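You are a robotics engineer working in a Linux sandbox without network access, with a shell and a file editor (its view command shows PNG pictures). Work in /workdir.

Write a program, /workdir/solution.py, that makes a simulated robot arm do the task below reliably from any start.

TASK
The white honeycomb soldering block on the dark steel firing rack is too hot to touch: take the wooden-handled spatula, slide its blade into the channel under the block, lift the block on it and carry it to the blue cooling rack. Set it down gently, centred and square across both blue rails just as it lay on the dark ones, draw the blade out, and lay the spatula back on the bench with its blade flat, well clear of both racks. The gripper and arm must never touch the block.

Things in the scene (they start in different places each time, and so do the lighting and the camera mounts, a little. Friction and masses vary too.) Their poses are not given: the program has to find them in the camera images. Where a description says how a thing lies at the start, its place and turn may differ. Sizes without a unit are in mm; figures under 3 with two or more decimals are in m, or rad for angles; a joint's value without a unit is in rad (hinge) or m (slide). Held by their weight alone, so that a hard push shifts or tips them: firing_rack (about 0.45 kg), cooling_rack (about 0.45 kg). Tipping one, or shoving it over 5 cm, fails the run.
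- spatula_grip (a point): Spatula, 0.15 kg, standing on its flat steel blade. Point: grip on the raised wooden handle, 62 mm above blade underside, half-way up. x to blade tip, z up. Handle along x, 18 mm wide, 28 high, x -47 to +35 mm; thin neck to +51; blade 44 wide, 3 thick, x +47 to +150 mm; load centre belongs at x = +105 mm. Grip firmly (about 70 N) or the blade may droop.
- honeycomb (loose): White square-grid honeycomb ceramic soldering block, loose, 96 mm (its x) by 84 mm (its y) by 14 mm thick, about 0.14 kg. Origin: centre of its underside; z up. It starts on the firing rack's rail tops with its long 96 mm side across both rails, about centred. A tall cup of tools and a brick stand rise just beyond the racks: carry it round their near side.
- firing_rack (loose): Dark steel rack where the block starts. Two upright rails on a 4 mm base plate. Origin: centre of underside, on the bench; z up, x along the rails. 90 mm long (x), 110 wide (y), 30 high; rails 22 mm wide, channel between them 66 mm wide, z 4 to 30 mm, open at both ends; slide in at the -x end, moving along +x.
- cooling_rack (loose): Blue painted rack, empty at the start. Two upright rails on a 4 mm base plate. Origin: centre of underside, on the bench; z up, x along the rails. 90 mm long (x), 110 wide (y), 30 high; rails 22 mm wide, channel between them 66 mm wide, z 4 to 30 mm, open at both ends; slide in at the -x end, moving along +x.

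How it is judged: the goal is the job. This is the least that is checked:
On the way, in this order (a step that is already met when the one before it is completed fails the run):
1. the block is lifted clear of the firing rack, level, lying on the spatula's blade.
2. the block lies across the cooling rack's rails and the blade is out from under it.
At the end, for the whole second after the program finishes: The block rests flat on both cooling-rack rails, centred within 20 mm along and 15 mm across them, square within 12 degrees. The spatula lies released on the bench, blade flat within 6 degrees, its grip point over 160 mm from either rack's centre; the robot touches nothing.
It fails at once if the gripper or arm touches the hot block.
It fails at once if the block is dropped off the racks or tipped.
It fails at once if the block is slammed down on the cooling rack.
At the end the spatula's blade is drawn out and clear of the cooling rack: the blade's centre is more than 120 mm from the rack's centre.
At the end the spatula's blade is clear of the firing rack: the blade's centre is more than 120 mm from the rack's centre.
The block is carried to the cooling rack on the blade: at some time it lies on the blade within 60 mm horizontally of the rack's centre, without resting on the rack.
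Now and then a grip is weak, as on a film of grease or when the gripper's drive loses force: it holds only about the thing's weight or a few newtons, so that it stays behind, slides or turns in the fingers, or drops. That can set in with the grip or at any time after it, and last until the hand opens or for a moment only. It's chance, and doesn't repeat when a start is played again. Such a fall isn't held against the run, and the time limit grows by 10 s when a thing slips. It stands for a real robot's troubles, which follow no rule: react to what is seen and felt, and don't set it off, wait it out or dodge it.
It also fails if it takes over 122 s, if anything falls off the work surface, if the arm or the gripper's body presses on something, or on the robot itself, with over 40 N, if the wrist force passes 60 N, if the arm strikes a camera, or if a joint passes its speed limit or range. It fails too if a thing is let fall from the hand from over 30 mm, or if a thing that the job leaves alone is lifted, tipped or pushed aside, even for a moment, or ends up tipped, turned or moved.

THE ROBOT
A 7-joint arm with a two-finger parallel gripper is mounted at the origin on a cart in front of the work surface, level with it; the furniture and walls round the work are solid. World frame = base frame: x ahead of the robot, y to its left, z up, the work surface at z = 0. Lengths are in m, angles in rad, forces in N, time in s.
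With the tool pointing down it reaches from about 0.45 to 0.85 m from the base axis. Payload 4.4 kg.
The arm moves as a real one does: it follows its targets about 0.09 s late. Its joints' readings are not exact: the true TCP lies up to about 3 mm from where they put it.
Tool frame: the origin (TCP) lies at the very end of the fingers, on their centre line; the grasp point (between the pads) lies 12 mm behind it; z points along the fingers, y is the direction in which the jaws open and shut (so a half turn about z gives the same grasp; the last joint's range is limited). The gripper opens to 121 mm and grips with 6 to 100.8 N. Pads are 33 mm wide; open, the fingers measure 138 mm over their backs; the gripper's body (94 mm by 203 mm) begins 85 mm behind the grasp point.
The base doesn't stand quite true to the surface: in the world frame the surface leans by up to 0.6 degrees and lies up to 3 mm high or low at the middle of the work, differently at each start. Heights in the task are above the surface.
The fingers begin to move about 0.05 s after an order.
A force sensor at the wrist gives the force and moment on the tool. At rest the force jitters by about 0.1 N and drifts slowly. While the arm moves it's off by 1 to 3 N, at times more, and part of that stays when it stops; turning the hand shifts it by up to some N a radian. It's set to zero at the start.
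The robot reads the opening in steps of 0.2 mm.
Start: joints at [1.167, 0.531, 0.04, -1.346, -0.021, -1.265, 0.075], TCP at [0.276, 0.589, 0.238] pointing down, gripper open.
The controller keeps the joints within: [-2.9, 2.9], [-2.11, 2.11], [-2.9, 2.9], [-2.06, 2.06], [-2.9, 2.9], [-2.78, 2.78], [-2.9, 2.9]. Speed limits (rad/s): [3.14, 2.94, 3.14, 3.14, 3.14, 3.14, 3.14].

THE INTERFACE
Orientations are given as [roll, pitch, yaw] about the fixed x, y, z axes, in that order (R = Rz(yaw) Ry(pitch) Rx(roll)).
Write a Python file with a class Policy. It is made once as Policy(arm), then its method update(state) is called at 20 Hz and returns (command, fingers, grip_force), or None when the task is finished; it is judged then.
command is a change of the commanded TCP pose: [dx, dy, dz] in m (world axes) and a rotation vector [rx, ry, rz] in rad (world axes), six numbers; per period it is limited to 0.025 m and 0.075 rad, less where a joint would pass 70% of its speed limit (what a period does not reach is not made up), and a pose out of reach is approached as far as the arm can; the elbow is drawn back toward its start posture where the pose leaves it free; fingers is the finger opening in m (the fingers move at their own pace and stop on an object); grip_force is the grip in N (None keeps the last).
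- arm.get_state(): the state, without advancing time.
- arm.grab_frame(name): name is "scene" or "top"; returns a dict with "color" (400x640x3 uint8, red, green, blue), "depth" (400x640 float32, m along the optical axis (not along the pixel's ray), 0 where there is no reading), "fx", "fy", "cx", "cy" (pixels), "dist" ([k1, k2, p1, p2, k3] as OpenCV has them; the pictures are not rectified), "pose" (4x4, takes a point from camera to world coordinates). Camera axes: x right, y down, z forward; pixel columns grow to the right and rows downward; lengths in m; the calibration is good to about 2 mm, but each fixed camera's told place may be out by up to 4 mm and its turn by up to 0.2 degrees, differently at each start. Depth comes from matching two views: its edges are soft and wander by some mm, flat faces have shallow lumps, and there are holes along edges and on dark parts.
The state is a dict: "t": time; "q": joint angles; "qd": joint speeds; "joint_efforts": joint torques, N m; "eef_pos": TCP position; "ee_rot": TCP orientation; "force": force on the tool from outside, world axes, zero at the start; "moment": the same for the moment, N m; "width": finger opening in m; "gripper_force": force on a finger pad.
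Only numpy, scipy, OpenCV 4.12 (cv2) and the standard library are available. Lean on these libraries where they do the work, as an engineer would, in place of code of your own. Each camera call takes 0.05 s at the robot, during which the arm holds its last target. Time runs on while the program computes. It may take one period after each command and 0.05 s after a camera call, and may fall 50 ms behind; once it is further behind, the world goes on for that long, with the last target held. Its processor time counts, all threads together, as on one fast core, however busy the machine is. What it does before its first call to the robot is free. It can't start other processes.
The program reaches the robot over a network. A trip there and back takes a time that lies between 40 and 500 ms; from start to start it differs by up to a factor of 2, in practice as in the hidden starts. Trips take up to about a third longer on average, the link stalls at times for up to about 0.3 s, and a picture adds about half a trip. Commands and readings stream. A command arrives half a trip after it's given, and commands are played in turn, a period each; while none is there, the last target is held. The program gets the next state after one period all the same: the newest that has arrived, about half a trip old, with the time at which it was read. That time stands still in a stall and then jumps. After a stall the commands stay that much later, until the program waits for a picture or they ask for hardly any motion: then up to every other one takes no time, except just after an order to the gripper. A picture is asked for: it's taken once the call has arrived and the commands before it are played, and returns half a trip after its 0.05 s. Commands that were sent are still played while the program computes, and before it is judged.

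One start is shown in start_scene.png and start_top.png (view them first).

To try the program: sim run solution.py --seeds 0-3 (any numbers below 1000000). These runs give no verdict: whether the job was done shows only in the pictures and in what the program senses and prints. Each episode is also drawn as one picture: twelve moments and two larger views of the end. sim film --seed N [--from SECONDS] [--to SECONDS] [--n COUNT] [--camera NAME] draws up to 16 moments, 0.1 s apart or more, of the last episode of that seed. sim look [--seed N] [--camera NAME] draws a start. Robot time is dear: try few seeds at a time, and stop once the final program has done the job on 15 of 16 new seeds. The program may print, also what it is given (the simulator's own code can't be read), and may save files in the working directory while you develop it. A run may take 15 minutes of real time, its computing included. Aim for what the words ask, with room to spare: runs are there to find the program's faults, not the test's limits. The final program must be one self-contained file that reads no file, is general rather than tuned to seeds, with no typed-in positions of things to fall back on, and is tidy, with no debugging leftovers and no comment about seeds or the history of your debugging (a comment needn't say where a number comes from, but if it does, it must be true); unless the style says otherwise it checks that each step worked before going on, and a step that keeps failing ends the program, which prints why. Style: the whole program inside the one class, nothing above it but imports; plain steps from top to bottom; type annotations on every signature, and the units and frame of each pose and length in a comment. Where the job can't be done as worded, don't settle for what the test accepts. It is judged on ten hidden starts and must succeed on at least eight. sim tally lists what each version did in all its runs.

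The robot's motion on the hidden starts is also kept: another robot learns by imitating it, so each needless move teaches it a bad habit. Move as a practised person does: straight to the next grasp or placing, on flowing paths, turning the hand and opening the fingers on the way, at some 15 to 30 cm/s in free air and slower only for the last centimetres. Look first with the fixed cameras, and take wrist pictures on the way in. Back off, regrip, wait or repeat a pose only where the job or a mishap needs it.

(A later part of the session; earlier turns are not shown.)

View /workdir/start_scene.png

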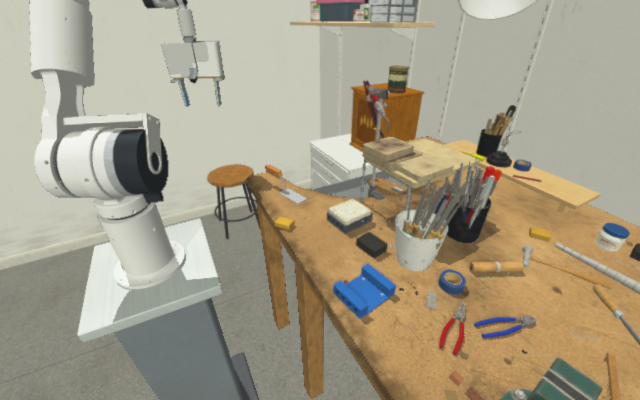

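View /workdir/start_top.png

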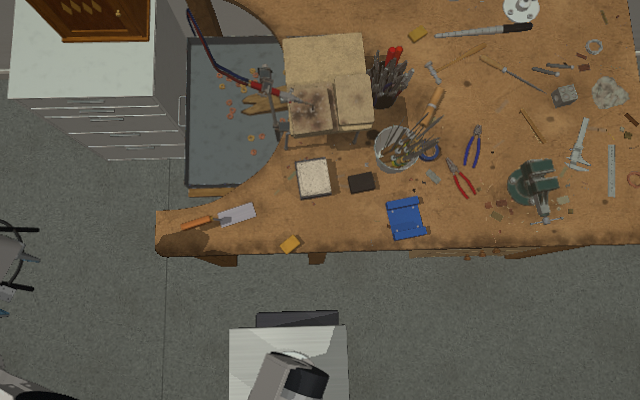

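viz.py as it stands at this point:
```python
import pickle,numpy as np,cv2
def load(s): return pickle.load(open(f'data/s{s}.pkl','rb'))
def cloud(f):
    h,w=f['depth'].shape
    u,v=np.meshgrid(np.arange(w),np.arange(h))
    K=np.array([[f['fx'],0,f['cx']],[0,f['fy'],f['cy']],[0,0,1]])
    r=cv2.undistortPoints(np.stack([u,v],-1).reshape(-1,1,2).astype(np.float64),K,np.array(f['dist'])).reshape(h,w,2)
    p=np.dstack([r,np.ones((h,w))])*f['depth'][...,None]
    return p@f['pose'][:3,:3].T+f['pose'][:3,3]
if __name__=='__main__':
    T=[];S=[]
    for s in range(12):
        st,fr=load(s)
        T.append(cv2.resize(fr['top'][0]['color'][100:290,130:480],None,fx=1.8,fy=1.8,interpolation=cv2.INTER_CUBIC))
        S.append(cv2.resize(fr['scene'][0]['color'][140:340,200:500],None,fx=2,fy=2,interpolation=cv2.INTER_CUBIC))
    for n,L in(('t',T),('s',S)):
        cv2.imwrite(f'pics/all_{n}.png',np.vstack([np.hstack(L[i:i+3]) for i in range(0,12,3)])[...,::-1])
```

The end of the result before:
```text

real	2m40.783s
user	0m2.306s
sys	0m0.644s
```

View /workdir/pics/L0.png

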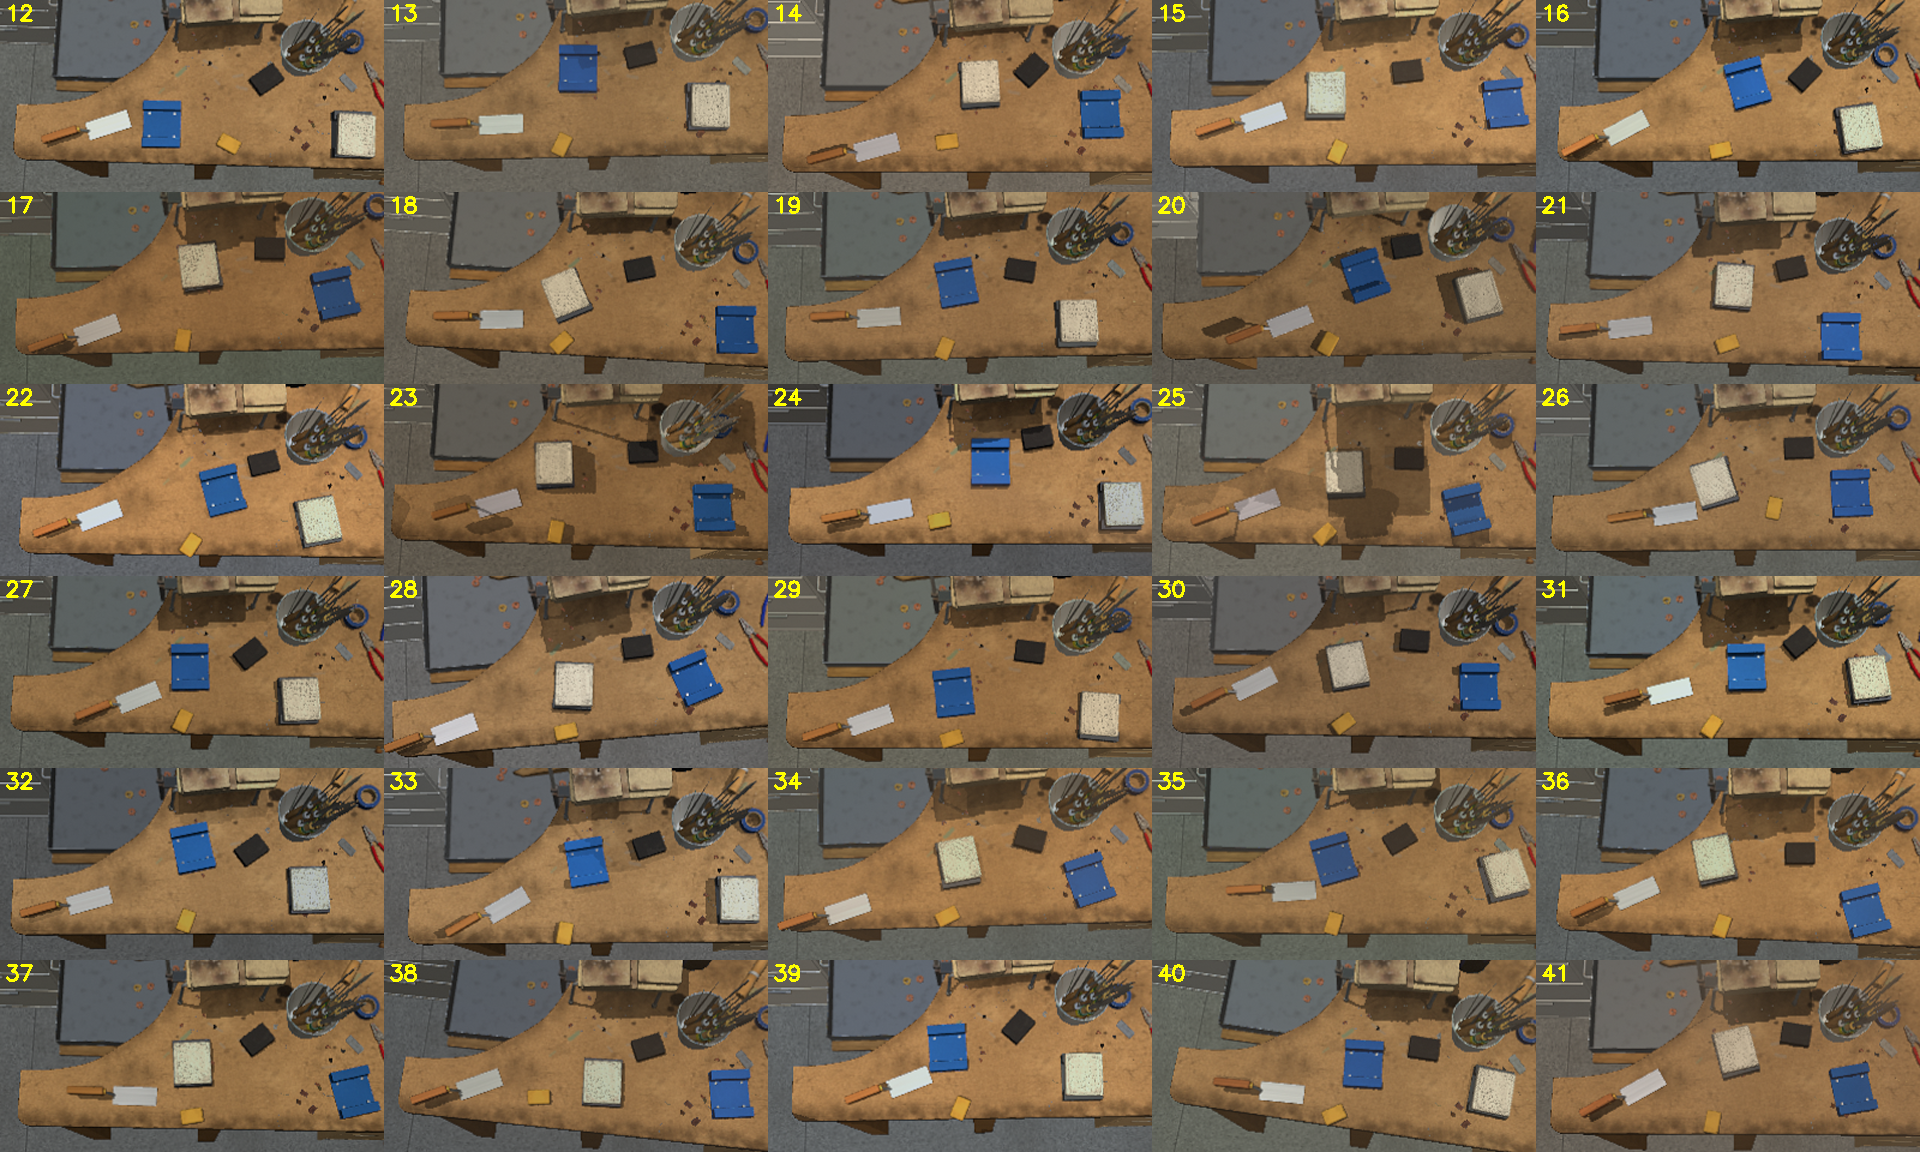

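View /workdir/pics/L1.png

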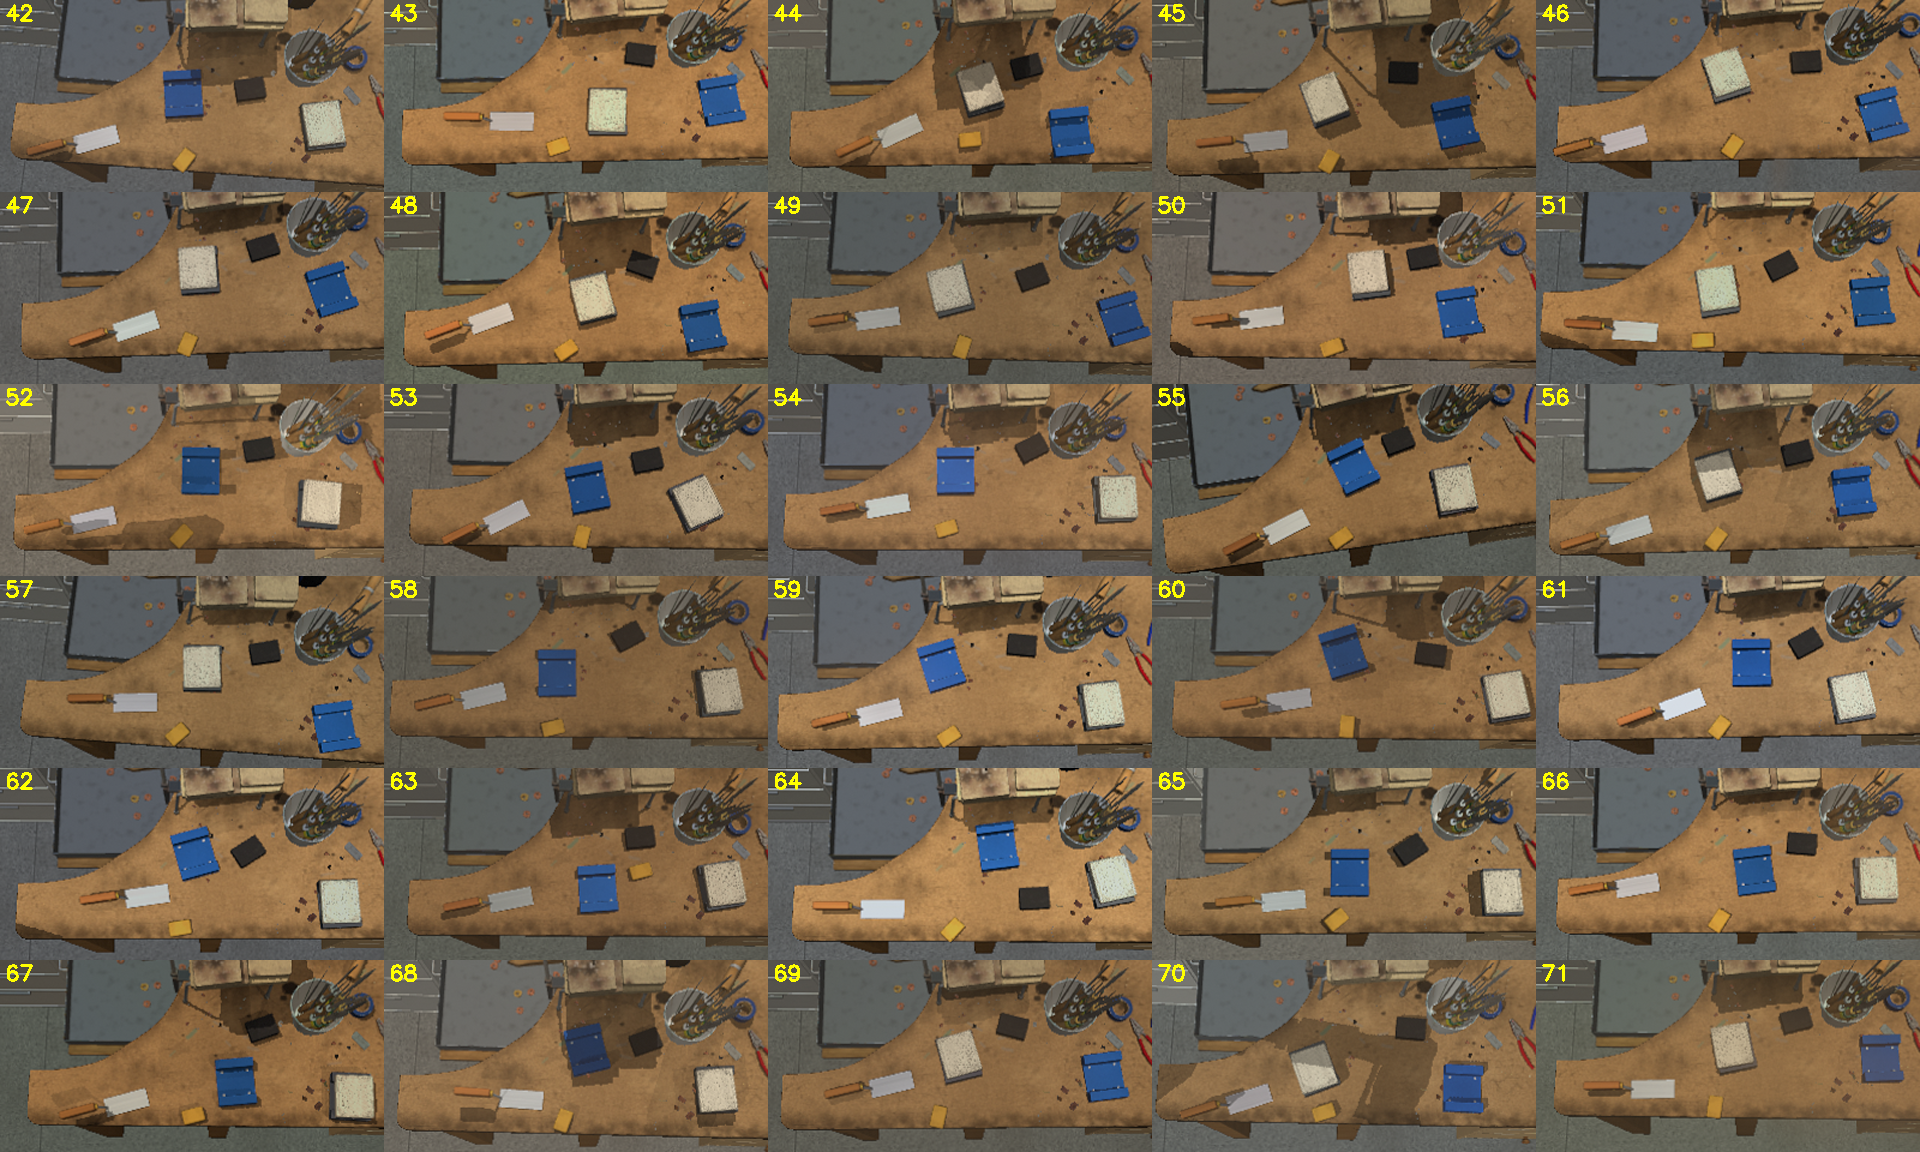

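```bash
cd /workdir; cat > probe2.py <<'E'
import numpy as np, pickle
from scipy.spatial.transform import Rotation as R
class Policy:
    def __init__(self, arm):
        self.arm=arm; s=arm.get_state(); self.p=s['eef_pos'].copy(); self.r=R.from_euler('xyz',s['ee_rot']); self.log=[]; self.g=self.run(); self.fr=[]
    def go(self,p,e,T):
        p0,r0=self.p.copy(),self.r; p=np.array(p); d=(R.from_euler('xyz',e)*r0.inv()).as_rotvec(); n=int(T*20)
        for i in range(1,n+1):
            u=i/n;u=u**3*(10-15*u+6*u*u); pn=p0+u*(p-p0); rn=R.from_rotvec(u*d)*r0
            c=np.r_[pn-self.p,(rn*self.r.inv()).as_rotvec()]; self.p,self.r=pn,rn; yield c
        for i in range(10): yield np.zeros(6)
    def run(self):
        yield from self.go([.42,.25,.14],[np.pi,.4,1.8],2.5)
        self.fr.append([self.arm.grab_frame(n) for n in('top','scene')])
        yield from self.go([.5,.1,.14],[np.pi+.25,-.2,1.6],2)
        yield from self.go([.47,-.12,.13],[np.pi,0,1.6],2)
        self.fr.append([self.arm.grab_frame(n) for n in('top','scene')])
        yield from self.go([.38,-.10,.13],[np.pi,0,1.6],2)
    def update(self,s):
        self.log.append((s,self.p.copy(),self.r.as_rotvec()))
        c=next(self.g,None)
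        if c is None:
            pickle.dump((self.log,self.fr),open('/workdir/data/kin.pkl','wb')); return None
        return c,0.05,None
E
sim run probe2.py --seeds 0; cat > kin.py <<'E'
import pickle,numpy as np
from scipy.spatial.transform import Rotation as R
from scipy.optimize import least_squares
L,fr=pickle.load(open('data/kin.pkl','rb'))
np.set_printoptions(precision=3,suppress=True,linewidth=200)
for s,p,r in L[::4]: print(round(s['t'],2),s['eef_pos'],p,s['q'][[3,5,6]],s['force'],s['moment'],s['width'])
def fk(q,x):
    p=np.array([0,0,x[0]]);r=R.from_rotvec([0,0,q[0]]);p=p+r.apply([x[6],0,0]);r=r*R.from_rotvec([0,q[1],0])*R.from_rotvec([0,0,q[2]])
    p=p+r.apply([x[4],0,x[1]]);r=r*R.from_rotvec([0,-q[3],0]);p=p+r.apply([x[5],0,x[2]])
    r=r*R.from_rotvec([0,0,q[4]])*R.from_rotvec([0,-q[5],0]);p=p+r.apply([x[7],0,x[3]]);return p,r*R.from_rotvec([0,0,q[6]])
o=least_squares(lambda x:np.concatenate([fk(s['q'],x)[0]-s['eef_pos'] for s,_,_ in L]),[.3,.45,.45,.3,0,0,0,0]);print(o.x,np.abs(o.fun).max())
print([(fk(s['q'],o.x)[1].inv()*R.from_euler('xyz',s['ee_rot'])).as_rotvec() for s,_,_ in L[::40]])
import cv2
cv2.imwrite('pics/k.png',np.vstack([np.hstack([f['color'] for f in ff]) for ff in fr])[...,::-1])
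E
python3 kin.py
```

View /workdir/pics/k.png

```text
seed 0: ran (14.06 s)
  peaks (forces smoothed over 0.04 s; joint_speed as a share of its limit): {'wrist_N': 0.82, 'joint_speed': 0.27}
seed 0 drawn, picture: /workdir/pics/film_15_0.png
1 run
0.0 [0.275 0.588 0.238] [0.275 0.588 0.238] [-1.346 -1.265  0.075] [0. 0. 0.] [-0.003 -0.002 -0.005] 0.12120800000000001
0.05 [0.275 0.588 0.238] [0.276 0.587 0.237] [-1.346 -1.265  0.075] [-0.065 -0.006  0.017] [ 0.011 -0.003 -0.007] 0.12120800000000001
0.24 [0.275 0.588 0.238] [0.28  0.578 0.235] [-1.346 -1.265  0.075] [ 0.015 -0.028  0.034] [-0.003  0.006  0.004] 0.119246
0.44 [0.276 0.588 0.237] [0.289 0.557 0.229] [-1.348 -1.265  0.07 ] [-0.502  0.24   0.32 ] [ 0.042  0.023 -0.011] 0.08981600000000001
0.65 [0.28  0.578 0.235] [0.303 0.524 0.219] [-1.362 -1.265  0.042] [-0.332  0.946  0.243] [ 0.051  0.01  -0.005] 0.055808
0.85 [0.289 0.558 0.229] [0.321 0.481 0.207] [-1.392 -1.266 -0.015] [-0.368 -0.103  0.221] [ 0.117  0.032 -0.01 ] 0.050140000000000004
1.05 [0.303 0.524 0.22 ] [0.342 0.432 0.193] [-1.437 -1.266 -0.105] [-0.784  0.672  0.025] [0.167 0.032 0.004] 0.049922
1.25 [0.321 0.481 0.208] [0.364 0.381 0.178] [-1.496 -1.261 -0.22 ] [-1.213  0.441 -0.238] [ 0.246  0.037 -0.005] 0.049922
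1.45 [0.342 0.432 0.194] [0.384 0.335 0.165] [-1.564 -1.244 -0.348] [-1.184 -0.797 -0.629] [0.322 0.042 0.005] 0.049922
1.65 [0.363 0.382 0.179] [0.4   0.297 0.153] [-1.633 -1.217 -0.473] [-0.967  0.741 -0.081] [ 0.401  0.067 -0.014] 0.049922
1.84 [0.383 0.337 0.166] [0.412 0.27  0.146] [-1.695 -1.182 -0.578] [-1.435 -0.398 -1.212] [0.459 0.115 0.002] 0.049922
2.05 [0.4   0.297 0.155] [0.418 0.255 0.141] [-1.75  -1.142 -0.667] [-0.724 -0.699 -1.258] [ 0.501  0.152 -0.01 ] 0.049922
2.23 [0.411 0.272 0.148] [0.42 0.25 0.14] [-1.785 -1.112 -0.721] [-2.089 -0.384 -1.172] [ 0.564  0.184 -0.022] 0.049922
2.45 [0.418 0.255 0.142] [0.42 0.25 0.14] [-1.808 -1.089 -0.757] [-2.09 -0.32 -1.52] [ 0.592  0.2   -0.022] 0.049922
2.64 [0.42  0.25  0.141] [0.42 0.25 0.14] [-1.813 -1.081 -0.769] [-1.861 -0.629 -1.587] [ 0.606  0.209 -0.012] 0.049922
2.85 [0.42  0.25  0.141] [0.42 0.25 0.14] [-1.813 -1.08  -0.773] [-2.203 -0.747 -1.336] [ 0.621  0.22  -0.014] 0.049922
4.1 [0.42  0.25  0.141] [0.421 0.249 0.14 ] [-1.81  -1.078 -0.779] [-2.034 -0.751 -1.33 ] [ 0.633  0.214 -0.008] 0.049922
4.29 [0.42  0.25  0.141] [0.425 0.241 0.14 ] [-1.81  -1.078 -0.779] [-2.19  -0.574 -1.522] [ 0.626  0.223 -0.022] 0.049922
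4.49 [0.42 0.25 0.14] [0.433 0.226 0.14 ] [-1.81  -1.075 -0.789] [-2.343 -0.012 -1.701] [ 0.657  0.233 -0.016] 0.049922
4.7 [0.425 0.243 0.14 ] [0.445 0.202 0.14 ] [-1.811 -1.062 -0.831] [-2.786  0.007 -0.938] [ 0.633  0.215 -0.032] 0.049922
4.88 [0.433 0.227 0.141] [0.46  0.175 0.14 ] [-1.813 -1.043 -0.911] [-1.943 -0.241 -0.546] [ 0.539  0.137 -0.02 ] 0.049922
5.09 [0.445 0.203 0.141] [0.475 0.148 0.14 ] [-1.807 -1.03  -1.052] [-2.674  0.288 -1.509] [ 0.395  0.042 -0.016] 0.049922
5.3 [0.46  0.175 0.141] [0.487 0.124 0.14 ] [-1.781 -1.041 -1.226] [-1.306 -0.258 -0.737] [ 0.184 -0.076 -0.006] 0.049922
5.49 [0.475 0.148 0.142] [0.495 0.109 0.14 ] [-1.74  -1.081 -1.379] [-1.831 -0.791  0.799] [-0.009 -0.195  0.011] 0.049922
5.69 [0.487 0.124 0.141] [0.499 0.101 0.14 ] [-1.692 -1.136 -1.499] [-1.349 -0.43   1.139] [-0.185 -0.269  0.016] 0.049922
5.9 [0.496 0.106 0.141] [0.5  0.1  0.14] [-1.652 -1.185 -1.573] [-1.411 -1.364  1.125] [-0.303 -0.332  0.02 ] 0.049922
6.09 [0.5   0.1   0.141] [0.5  0.1  0.14] [-1.632 -1.21  -1.602] [-1.232 -0.148  0.442] [-0.323 -0.359  0.013] 0.049922
6.3 [0.5   0.101 0.141] [0.5  0.1  0.14] [-1.628 -1.216 -1.607] [-1.867 -0.069  0.516] [-0.296 -0.327  0.009] 0.049922
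6.5 [0.5   0.101 0.141] [0.5  0.1  0.14] [-1.628 -1.216 -1.606] [-1.568  0.313  0.712] [-0.297 -0.329  0.004] 0.049922
6.69 [0.5   0.101 0.141] [0.499 0.094 0.14 ] [-1.628 -1.216 -1.604] [-1.564  0.157  0.745] [-0.29  -0.349  0.009] 0.049922
6.89 [0.5   0.1   0.141] [0.497 0.077 0.139] [-1.63  -1.216 -1.603] [-1.625  0.123  1.269] [-0.271 -0.331  0.016] 0.049922
7.09 [0.499 0.096 0.14 ] [0.493 0.048 0.138] [-1.639 -1.207 -1.607] [-1.878  1.058  0.865] [-0.215 -0.34   0.002] 0.049922
7.29 [0.497 0.079 0.14 ] [0.488 0.01  0.136] [-1.664 -1.182 -1.623] [-1.959  0.467  0.281] [-0.224 -0.312 -0.006] 0.049922
7.48 [0.494 0.051 0.139] [ 0.482 -0.03   0.134] [-1.703 -1.14  -1.65 ] [-1.382  0.979  0.468] [-0.209 -0.268  0.002] 0.049922
7.69 [0.488 0.012 0.137] [ 0.477 -0.068  0.132] [-1.756 -1.078 -1.689] [-2.004  0.693  0.759] [-0.17  -0.196 -0.005] 0.049922
7.9 [ 0.482 -0.03   0.135] [ 0.473 -0.097  0.131] [-1.81  -1.007 -1.733] [-1.663  0.945  0.778] [-0.126 -0.1    0.015] 0.049922
8.1 [ 0.477 -0.068  0.134] [ 0.471 -0.114  0.13 ] [-1.854 -0.942 -1.775] [-1.479  0.117  0.623] [-0.104 -0.013 -0.   ] 0.049922
8.28 [ 0.473 -0.095  0.132] [ 0.47 -0.12  0.13] [-1.883 -0.893 -1.807] [-1.426 -0.18  -0.261] [-0.058  0.045  0.005] 0.049922
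8.5 [ 0.471 -0.114  0.131] [ 0.47 -0.12  0.13] [-1.902 -0.858 -1.831] [-1.424 -0.051 -0.095] [-0.033  0.069 -0.013] 0.049922
8.69 [ 0.47  -0.119  0.131] [ 0.47 -0.12  0.13] [-1.907 -0.847 -1.838] [-1.808 -0.085 -0.032] [0.001 0.076 0.01 ] 0.049922
8.9 [ 0.47  -0.119  0.131] [ 0.47 -0.12  0.13] [-1.907 -0.846 -1.839] [-1.75   0.161 -0.236] [0.01  0.078 0.007] 0.049922
10.14 [ 0.47  -0.12   0.131] [ 0.469 -0.12   0.13 ] [-1.908 -0.846 -1.839] [-1.79   0.17  -0.027] [0.025 0.079 0.   ] 0.049922
10.34 [ 0.47  -0.12   0.131] [ 0.465 -0.119  0.13 ] [-1.908 -0.846 -1.839] [-1.51   0.063 -0.149] [0.001 0.077 0.004] 0.049922
10.53 [ 0.469 -0.12   0.131] [ 0.455 -0.117  0.13 ] [-1.91  -0.845 -1.839] [-1.203  0.125 -0.122] [0.01  0.054 0.006] 0.049922
10.74 [ 0.465 -0.119  0.131] [ 0.441 -0.114  0.13 ] [-1.921 -0.841 -1.839] [-1.041 -0.452  0.152] [0.    0.049 0.006] 0.049922
10.93 [ 0.456 -0.117  0.131] [ 0.425 -0.11   0.13 ] [-1.943 -0.832 -1.839] [-1.035 -0.545 -0.563] [0.    0.043 0.013] 0.049922
11.14 [ 0.442 -0.113  0.131] [ 0.409 -0.106  0.13 ] [-1.976 -0.819 -1.841] [-2.146 -0.232  0.122] [0.001 0.069 0.018] 0.049922
11.33 [ 0.426 -0.11   0.131] [ 0.395 -0.103  0.13 ] [-2.01  -0.806 -1.848] [-1.969 -0.181 -0.31 ] [0.003 0.061 0.006] 0.049922
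11.53 [ 0.41  -0.106  0.131] [ 0.385 -0.101  0.13 ] [-2.037 -0.796 -1.873] [-1.712 -0.244  0.059] [0.023 0.084 0.005] 0.049922
11.73 [ 0.396 -0.103  0.131] [ 0.381 -0.1    0.13 ] [-2.048 -0.791 -1.924] [-0.876 -0.464  0.075] [0.    0.09  0.005] 0.049922
11.94 [ 0.386 -0.101  0.131] [ 0.38 -0.1   0.13] [-2.051 -0.791 -1.976] [-1.142  0.244 -0.16 ] [ 0.021  0.086 -0.005] 0.049922
12.14 [ 0.382 -0.1    0.131] [ 0.38 -0.1   0.13] [-2.051 -0.792 -2.004] [-1.401 -0.04  -0.348] [0.015 0.084 0.012] 0.049922
12.33 [ 0.38  -0.1    0.131] [ 0.38 -0.1   0.13] [-2.051 -0.793 -2.01 ] [-1.342  0.143  0.099] [ 0.002  0.067 -0.   ] 0.049922
[ 0.273  0.638  0.486  0.322  0.199  0.023 -0.171  0.129] 0.041366914678895236
[array([0.   , 0.   , 3.142]), array([-0.   , -0.   ,  3.142]), array([-0.   , -0.   ,  3.142]), array([-0.   ,  0.   ,  3.142]), array([-0.   ,  0.   , -3.142]), array([-0.   , -0.   ,  3.142])]
```

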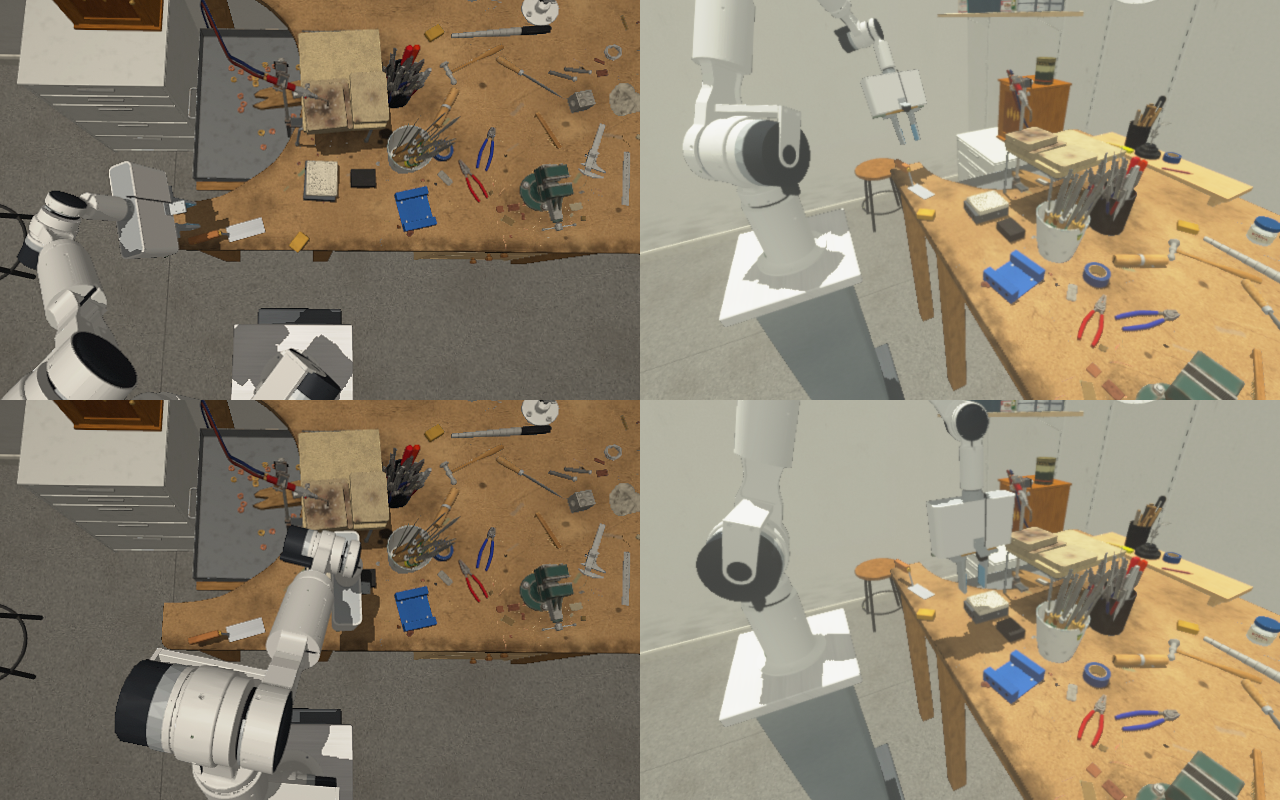

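```bash
cd /workdir; cat > kin.py <<'E'
import pickle,numpy as np
from scipy.spatial.transform import Rotation as R
from scipy.optimize import least_squares
L,fr=pickle.load(open('data/kin.pkl','rb'))
np.set_printoptions(precision=4,suppress=True,linewidth=200)
AX=np.array([[0,0,1],[0,1,0],[0,0,1],[0,-1,0],[0,0,1],[0,-1,0],[0,0,1]])
def frames(q):
    r=R.identity();o=[]
    for a,v in zip(AX,q): r=r*R.from_rotvec(a*v);o.append(r.as_matrix())
    return o
A=np.vstack([np.hstack([np.eye(3)]+frames(s['q'])) for s,_,_ in L]);b=np.concatenate([s['eef_pos'] for s,_,_ in L])
names=[f'{j}{c}' for j in range(8) for c in 'xyz']
for sel in (['0z','3z','5z','7z','1x','1y','3x','3y','4x','5x','5y','6x','6y'],['0z','3z','5z','7z','1y','3y','5y','6y'],['0z','3z','5z','7z','5y']):
    I=[names.index(n) for n in sel];x=np.linalg.lstsq(A[:,I],b,rcond=None)[0];print(dict(zip(sel,x.round(4).tolist())),np.abs(A[:,I]@x-b).max())
for s,p,r in L[-50::5]: print(s['q'],s['eef_pos'])
E
python3 kin.py
```

```text
{'0z': 0.287, '3z': 0.521, '5z': 0.4001, '7z': 0.3758, '1x': -0.0, '1y': 0.0827, '3x': -0.0, '3y': -0.0703, '4x': -0.0, '5x': -0.0, '5y': -0.0252, '6x': -0.0, '6y': -0.0252} 1.2212453270876722e-15
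{'0z': 0.287, '3z': 0.521, '5z': 0.4001, '7z': 0.3758, '1y': 0.0827, '3y': -0.0703, '5y': -0.0252, '6y': -0.0252} 6.661338147750939e-16
{'0z': 0.2468, '3z': 0.5457, '5z': 0.3784, '7z': 0.3679, '5y': -0.0406} 0.035300636852638456
[-0.0715  0.3923 -0.1316 -1.9076  0.0688 -0.8461 -1.8389] [ 0.4702 -0.1197  0.1307]
[-0.0715  0.3923 -0.1316 -1.9076  0.0688 -0.8461 -1.8389] [ 0.4702 -0.1197  0.1307]
[-0.0715  0.3919 -0.1317 -1.9085  0.0688 -0.8457 -1.8389] [ 0.4699 -0.1197  0.1307]
[-0.0698  0.3847 -0.1343 -1.9208  0.0688 -0.8408 -1.8389] [ 0.4647 -0.1193  0.1306]
[-0.0603  0.3662 -0.1417 -1.9512  0.0698 -0.829  -1.8397] [ 0.4522 -0.1161  0.1307]
[-0.042   0.341  -0.1588 -1.9929  0.0746 -0.8132 -1.8433] [ 0.4342 -0.1117  0.1308]
[ 0.0047  0.3206 -0.2109 -2.0314  0.0948 -0.7983 -1.8622] [ 0.4142 -0.1072  0.1309]
[ 0.1231  0.3262 -0.3528 -2.0478  0.1594 -0.7914 -1.9243] [ 0.3956 -0.1032  0.1315]
[ 0.2238  0.346  -0.4755 -2.0509  0.222  -0.7912 -1.9842] [ 0.3844 -0.1007  0.1313]
[ 0.2589  0.356  -0.5191 -2.0512  0.2471 -0.7925 -2.0083] [ 0.3807 -0.0996  0.1309]
```

```bash
cd /workdir; cat > feat.py <<'E'
from viz import *
rows=[]
for s in (0,3,11,10):
    st,fr=load(s);r=[]
    for n,(a,b) in(('top',(140,160)),('scene',(150,220))):
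        c=fr[n][0]['color'][a:a+130+(40 if n=='scene' else 0),b:b+290-(110 if n=='scene' else 0)].astype(np.float32)
        ch=(c[...,0]-c[...,2])/(c[...,0]+c[...,2]+8)
        im=cv2.applyColorMap(np.clip((ch+.2)/.8*255,0,255).astype(np.uint8),cv2.COLORMAP_TURBO)
        r.append(cv2.resize(im,None,fx=390/im.shape[0],fy=390/im.shape[0],interpolation=0))
        if n=='scene': r.append(cv2.resize(cv2.applyColorMap(c[...,2].astype(np.uint8),cv2.COLORMAP_TURBO),None,fx=390/im.shape[0],fy=390/im.shape[0],interpolation=0))
    rows.append(np.hstack(r))
cv2.imwrite('pics/f.png',np.vstack(rows))
E
python3 feat.py
```

View /workdir/pics/f.png

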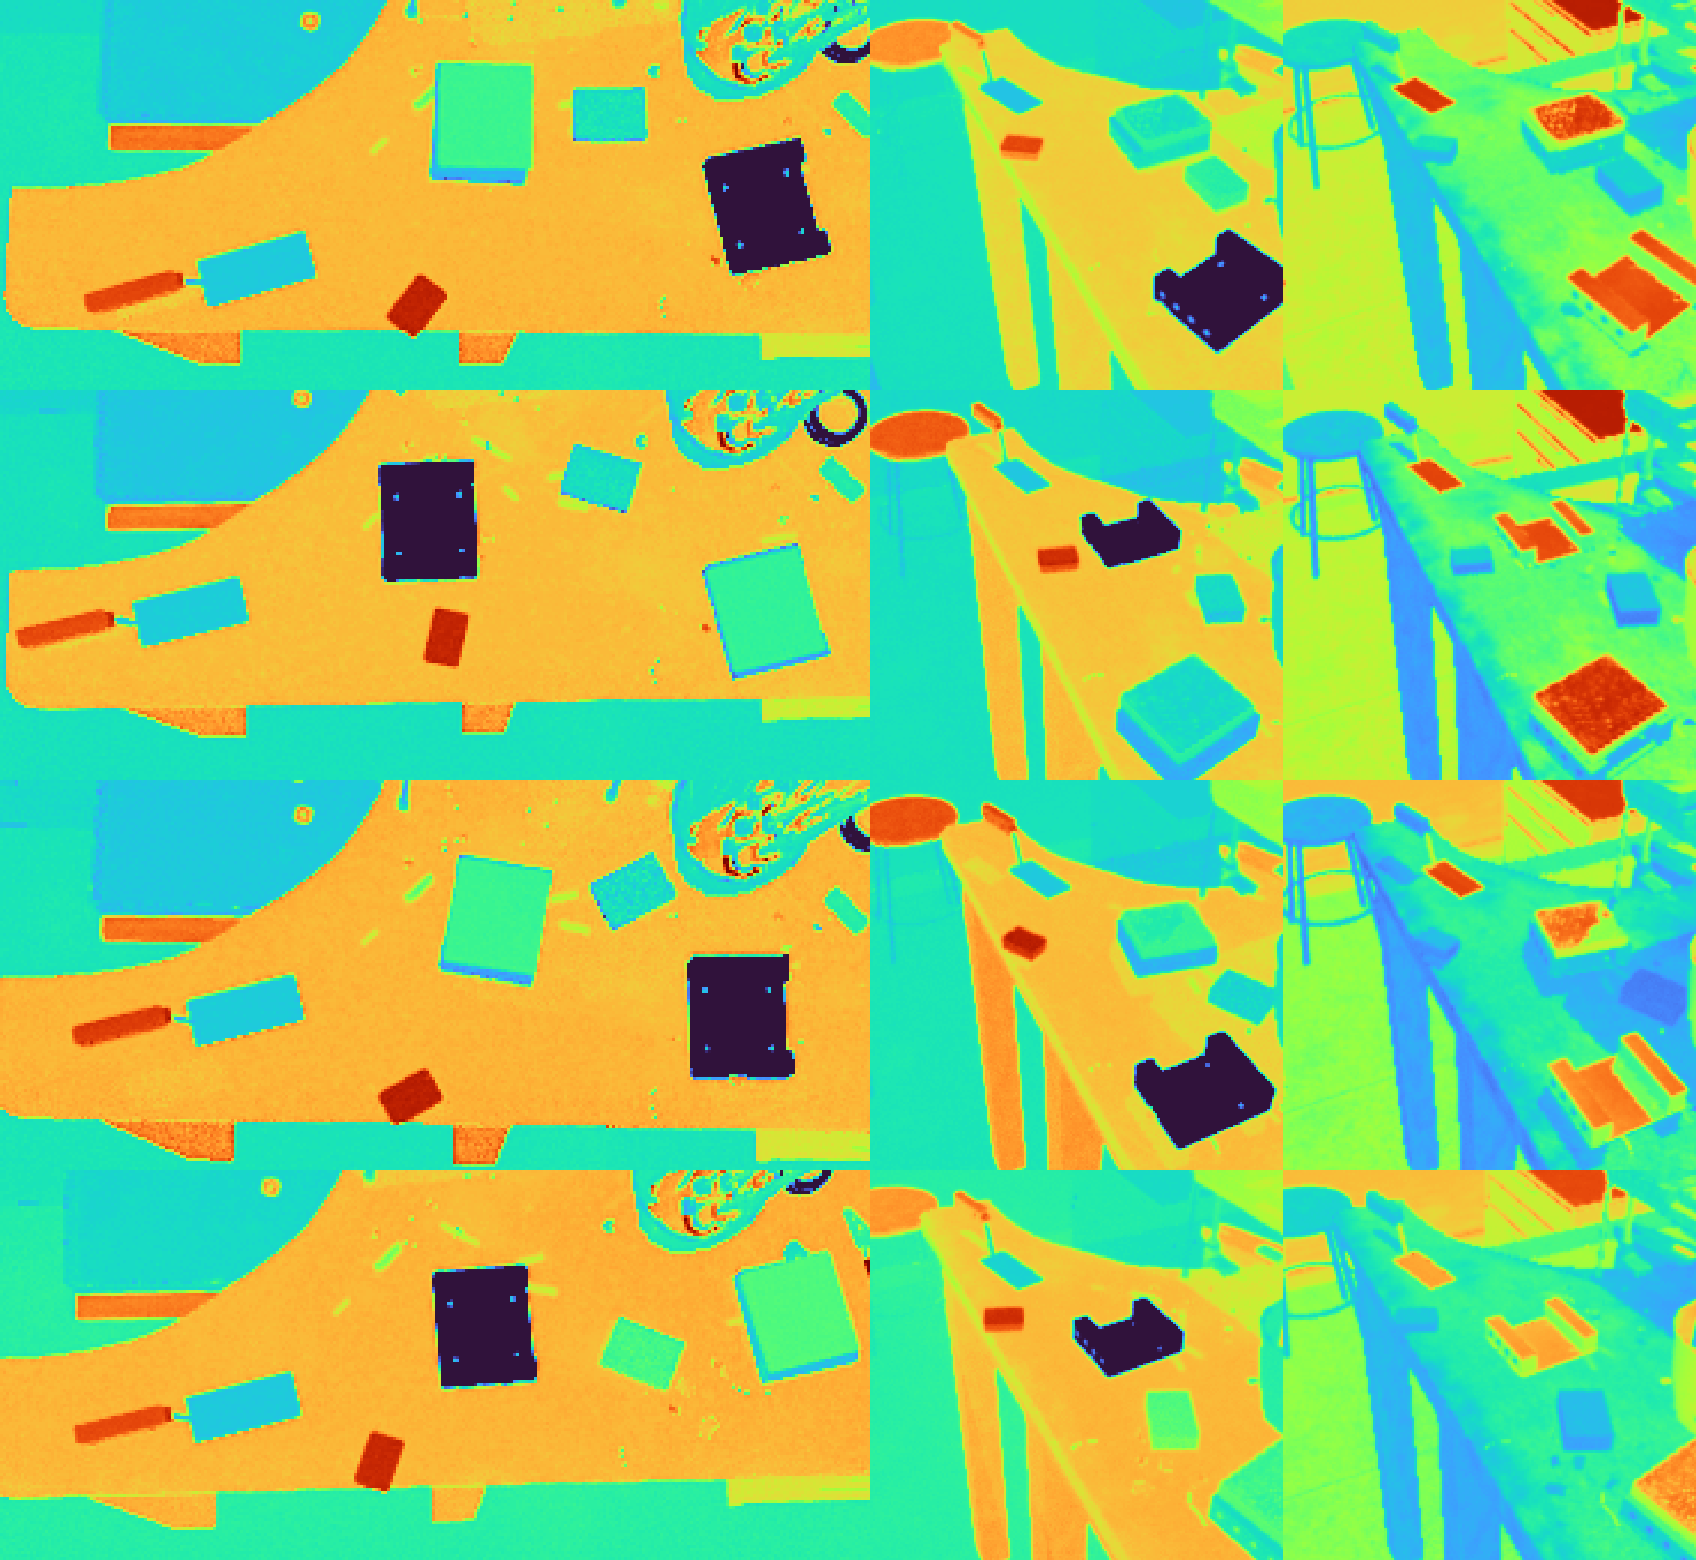

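```bash
cd /workdir; cat > see.py <<'E'
import itertools
from typing import Any, Callable, Iterator

import cv2
import numpy as np
from scipy import ndimage, optimize, spatial, special
from scipy.spatial.transform import Rotation


class Policy:
    BLADE = [((0.047, 0.150), (-0.022, 0.022), (-0.062, -0.059))]
    HANDLE = [((-0.047, 0.035), (-0.009, 0.009), (-0.014, 0.014))]
    BLOCK = [((-0.042, 0.042), (-0.048, 0.048), (0.0, 0.014))]
    RACK = [((-0.045, 0.045), (-0.055, 0.055), (0.0, 0.004)),
            ((-0.045, 0.045), (-0.055, -0.033), (0.0, 0.030)),
            ((-0.045, 0.045), (0.033, 0.055), (0.0, 0.030))]
    GRIP_Z=0.062; RAIL_Z=0.03
    class Stop(Exception): pass
    def __init__(self, arm):
        self.arm=arm; self.levelling={}

    @staticmethod
    def _place(pose, points):
        return Rotation.from_euler("xyz", pose[3:]).apply(points) + pose[:3]

    def _look(self, name):
        view = self.arm.grab_frame(name)
        view["matrix"] = np.array([[view["fx"], 0, view["cx"]], [0, view["fy"], view["cy"]], [0, 0, 1]])
        rows, cols = view["depth"].shape
        pixels = np.mgrid[:cols, :rows].T.reshape(-1, 1, 2).astype(np.float32)
        rays = cv2.undistortPoints(pixels, view["matrix"], np.asarray(view["dist"]))
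        rays = np.dstack([rays.reshape(rows, cols, 2), np.ones((rows, cols))])
        local = rays * np.where(view["depth"] > 0, view["depth"], np.nan)[..., None]
        if name not in self.levelling:
            world = local[::3, ::3].reshape(-1, 3) @ view["pose"][:3, :3].T + view["pose"][:3, 3]
            self.levelling[name] = self._fit_bench(world)
        view["pose"] = np.linalg.inv(self.levelling[name]) @ view["pose"]
        view["points"] = local @ view["pose"][:3, :3].T + view["pose"][:3, 3]
        red, _, blue = cv2.split(view["color"].astype(np.float32))
        view["warmth"] = (red - blue) / (red + blue + 8)
        flat = (np.abs(view["points"][..., 2]) < 0.003) & (view["points"][..., 0] > 0.3)
        view["wood"] = float(np.median(view["warmth"][flat]))
        return view

    def _fit_bench(self, points):
        points = points[(np.abs(points[:, 2]) < 0.02) & (np.abs(points[:, 0] - 0.55) < 0.3) & (np.abs(points[:, 1]) < 0.6)]
        terms = np.c_[points[:, :2], np.ones(len(points))]
        keep = np.ones(len(points), bool)
        for tolerance in (0.008, 0.005, 0.004, 0.004):
            plane = np.linalg.lstsq(terms[keep], points[keep, 2], rcond=None)[0]
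            keep = np.abs(terms @ plane - points[:, 2]) < tolerance
        frame = np.eye(4)
        frame[:3, :3] = Rotation.from_rotvec([plane[1], -plane[0], 0]).as_matrix()
        frame[2, 3] = plane[2]
        return frame

    @staticmethod
    def _patches(view, mask):
        """yield centre, (short,long), yaw of long side"""
        mask = cv2.morphologyEx(mask.astype(np.uint8), cv2.MORPH_OPEN, np.ones((3, 3), np.uint8))
        labels, _ = ndimage.label(mask)
        for label, window in enumerate(ndimage.find_objects(labels), 1):
            xy = view["points"][window][labels[window] == label][:, :2]
            if len(xy) >= 40:
                spread, axes = np.linalg.eigh(np.cov(xy.T))
                centre, size, degrees = cv2.minAreaRect(xy.astype(np.float32))
                yaw = np.radians(degrees) + (np.pi / 2 if size[1] > size[0] else 0)
                yield np.array(centre), np.sort(size)[::-1], yaw

    def _project(self, view, points):
        local = (points - view["pose"][:3, 3]) @ view["pose"][:3, :3]
        return cv2.projectPoints(local, np.zeros(3), np.zeros(3), view["matrix"], np.asarray(view["dist"]))[0][:, 0]

    def _fit(self, view, parts, free):
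        """parts: list of (boxes, pose), back to front"""
        corners = [np.array([list(itertools.product(*box)) for box in boxes]).reshape(-1, 3) for boxes, _ in parts]
        start = np.array([pose for _, pose in parts])
        seen = np.vstack([self._project(view, self._place(p, c)) for p, c in zip(start, corners)])
        low = np.maximum(seen.min(0).astype(int) - 7, 0); high = np.minimum(seen.max(0).astype(int) + 8, view["depth"].shape[::-1])
        window = np.s_[low[1]:high[1], low[0]:high[0]]
        image = view["warmth"][window]
        grid = np.vstack([np.mgrid[window][::-1].reshape(2, -1), np.ones(image.size)])
        unit = np.array([1e-3] * 3 + [1e-2] * 3)[free]
        def poses(x):
            p = start.copy(); p[:, free] += x.reshape(len(parts), -1) * unit; return p
        def covers(x):
            out = []
            for p, c in zip(poses(x), corners):
                outlines = self._project(view, self._place(p, c)).reshape(-1, 8, 2)
                outside = np.min([(spatial.ConvexHull(o).equations @ grid).max(0) for o in outlines], axis=0)
                out.append(special.expit(-outside / 0.4).reshape(image.shape))
            return out
        x = np.zeros(len(parts) * len(free))
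        levels = [np.percentile(image[c > 0.9], 15 if len(parts)>1 and i==0 else 50) for i,c in enumerate(covers(x))]
        def misfit(x, blur):
            drawn = np.full(image.shape, view["wood"])
            for cover, level in zip(covers(x), levels):
                drawn += cover * (level - drawn)
            error = cv2.GaussianBlur(drawn - image, (0, 0), blur)
            return np.ravel(np.gradient(error))
        for blur in (2.0, 0.8):
            result = optimize.least_squares(misfit, x, args=(blur,), xtol=1e-2, ftol=1e-3, max_nfev=10)
            x = result.x
        return poses(x), result.cost
E
cat > t_see.py <<'E'
import see,pickle,time,copy,numpy as np,cv2,itertools
np.set_printoptions(precision=1,suppress=True,linewidth=200)
class Arm:
    def __init__(s,k): s.st,s.fr=pickle.load(open(f'data/s{k}.pkl','rb')); s.i=0
    def grab_frame(s,n): return dict(s.fr[n][s.i])
    def get_state(s): return s.st
U=np.array([1e3,1e3,57.3]);ims=[]
for k in range(12):
    a=Arm(k);p=see.Policy(a);t=time.time()
    top,sc=p._look('top'),p._look('scene');t1=time.time()
    h=top['points'][...,2];w=top['warmth']/top['wood']
    def best(mask,size):
        return min(p._patches(top,mask),key=lambda c:np.abs(c[1]-size).sum())
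    b=best((w<-.4)&(h>-.01)&(h<.04),(.11,.09)); bl=best((w<.7)&(h>.036)&(h<.056),(.096,.084)); s=best((w<.5)&(abs(h)<.012),(.103,.044))
    ax=lambda y:(y+np.pi)%np.pi-np.pi
    sy=ax(s[2]);sp=np.r_[s[0]-.0985*np.array([np.cos(sy),np.sin(sy)]),.062,0,0,sy]
    bp=np.r_[b[0],0,0,0,ax(b[2]+np.pi/2)];fp=np.r_[bl[0],0,0,0,ax(bl[2]+np.pi/2)]
    res=[];row=[]
    for v in (top,sc):
        r=[p._fit(v,[(p.BLADE,sp)],[0,1,5])[0][0],p._fit(v,[(p.RACK,bp)],[0,1,5])[0][0],*p._fit(v,[(p.RACK,fp),(p.BLOCK,fp+[0,0,.03,0,0,0])],[0,1,5])[0]]
        res.append(np.array(r)[:,[0,1,5]]*U)
    print(k,'t',round(t1-t,2),round(time.time()-t1,2),b[1]*1e3,bl[1]*1e3,s[1]*1e3)
    print('  top',res[0].ravel());print('  diff',*(res[1]-res[0]),'  blk-rack',res[0][3]-res[0][2],res[1][3]-res[1][2])
E
OMP_NUM_THREADS=1 python3 t_see.py
```

```text
0 t 0.1 0.21 [113.   92.9] [95.7 78.3] [104.   46.7]
  top [ 382.3  232.   -73.9  468.2 -337.   -77.2  547.6  -70.7  -92.4  547.4  -77.1  -90.5]
  diff [-3.5 -1.8 -0.4] [-4.8 -1.5 -0.1] [-3.9 -1.3 -0.1] [-3.5 -1.3 -0.8]   blk-rack [-0.2 -6.4  2. ] [ 0.2 -6.4  1.3]
1 t 0.09 0.26 [117.   89.9] [94.3 79.1] [104.   44.8]
  top [ 402.5  177.9  -83.8  558.3  -83.3  -83.6  474.8 -336.3  -67.7  475.  -332.   -68.8]
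  diff [ 4.4 -6.3 -0.4] [ 3.8 -5.6  0.1] [ 4.5 -4.9  0.1] [ 3.5 -5.4 -0.7]   blk-rack [ 0.2  4.3 -1.1] [-0.7  3.8 -1.9]
2 t 0.08 0.25 [110.8  97. ] [96.7 78.6] [105.3  45.9]
  top [ 616.6 -646.4 -171.3  466.8 -353.7  -90.6  524.3  -28.9  -83.   522.7  -31.1  -84.3]
  diff [-11.3   7.4   1.5] [-5.2  2.9 -0.2] [-4.4  4.9 -1.4] [-4.  2. -1.]   blk-rack [-1.6 -2.2 -1.3] [-1.2 -5.  -1. ]
3 t 0.08 0.22 [115.3  90.8] [97.2 84.6] [105.3  47.2]
  top [ 417.   289.6  -76.8  521.3  -33.5  -88.3  430.2 -348.3  -76.6  431.4 -345.2  -77.4]
  diff [ 0.7  5.4 -0.3] [-0.4  5.4 -1.3] [ 1.   5.9 -0.1] [-2.8  5.   0.2]   blk-rack [ 1.2  3.1 -0.8] [-2.5  2.3 -0.5]
4 t 0.08 0.19 [114.2  98.2] [99.2 80.5] [103.8  46.8]
  top [ 417.9  232.   -73.5  452.8 -416.4  -88.2  526.5  -93.1  -91.8  525.8  -92.7  -91.9]
  diff [-0.5  1.7  0.1] [ 2.3 -0.1 -0. ] [1.4 3.1 0.2] [5.  1.3 0.9]   blk-rack [-0.7  0.5 -0.1] [ 3.  -1.4  0.5]
5 t 0.08 0.2 [112.2  89.5] [99.9 80.8] [103.7  46.2]
  top [ 382.6  301.1  -75.4  560.9  -73.4  -90.7  451.9 -384.8  -89.8  452.4 -390.1  -90.1]
  diff [1.1 4.9 0.2] [ 3.5  3.7 -0.8] [5.1 2.8 0.5] [ 4.5  1.9 -0.2]   blk-rack [ 0.5 -5.2 -0.3] [-0.1 -6.2 -1. ]
6 t 0.07 0.23 [94.8 87. ] [103.3  81. ] [103.9  46.1]
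  top [ 385.1  306.3  -78.7  477.6 -368.9 -175.7  490.7  -80.   -81.2  486.   -77.4  -85.3]
  diff [ 1.4  5.1 -0.2] [-0.7 18.7 -2. ] [ 1.3  3.9 -0.5] [1.5 4.  0.5]   blk-rack [-4.6  2.6 -4.1] [-4.5  2.8 -3.1]
7 t 0.07 0.18 [115.4  91.3] [101.1  83.2] [104.5  46.2]
  top [ 423.3  195.4  -78.   535.8   -5.8  -75.1  429.4 -363.3  -96.3  427.3 -363.4  -97.9]
  diff [-1.8  0.5 -0.7] [-3.6 -0.5 -0.9] [-4.2  1.2 -0.3] [-4.8  1.2 -0.7]   blk-rack [-2.1 -0.1 -1.5] [-2.8 -0.2 -1.9]
8 t 0.08 0.23 [112.1  99.5] [104.7  78.3] [105.   47.1]
  top [ 411.5  227.2  -72.1  431.2 -405.4  -77.2  513.7 -129.1  -88.3  510.1 -133.9  -87.1]
  diff [ 5.8  7.1 -0.4] [5.  3.1 0.1] [ 6.3  5.4 -0.2] [6.  7.4 0.5]   blk-rack [-3.6 -4.9  1.2] [-4.  -2.9  2. ]
9 t 0.08 0.2 [116.6  90.3] [102.1  79.3] [104.7  46.5]
  top [ 429.9  308.5  -84.7  481.6 -116.1  -73.4  481.2 -308.5  -77.2  480.  -308.5  -79.7]
  diff [-7.1  3.3 -0.3] [-7.5  1.7 -0.4] [-6.2  2.6  0.7] [-5.9  1.9 -0.6]   blk-rack [-1.2 -0.  -2.5] [-0.9 -0.7 -3.8]
10 t 0.07 0.22 [114.5  89.8] [97.4 78.5] [104.2  45.5]
  top [ 408.4  217.3  -77.1  499.6 -109.9  -86.7  501.3 -408.3  -78.1  501.9 -407.4  -76.6]
  diff [ 2.6  4.7 -0.2] [ 1.6  2.9 -0.6] [ 2.   1.9 -0.2] [ 1.8  2.  -0.3]   blk-rack [0.5 0.9 1.5] [0.4 1.  1.4]
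11 t 0.07 0.17 [112.4  93.7] [100.4  84.6] [104.3  48.2]
  top [ 421.4  233.3  -74.8  446.1 -322.5  -89.   534.5  -95.   -99.4  531.9  -95.   -98.7]
  diff [ 2.6  2.1 -0.2] [ 2.   1.1 -0. ] [ 2.8  2.6 -1.1] [2.7 1.  0. ]   blk-rack [-2.6 -0.   0.7] [-2.7 -1.6  1.8]
```

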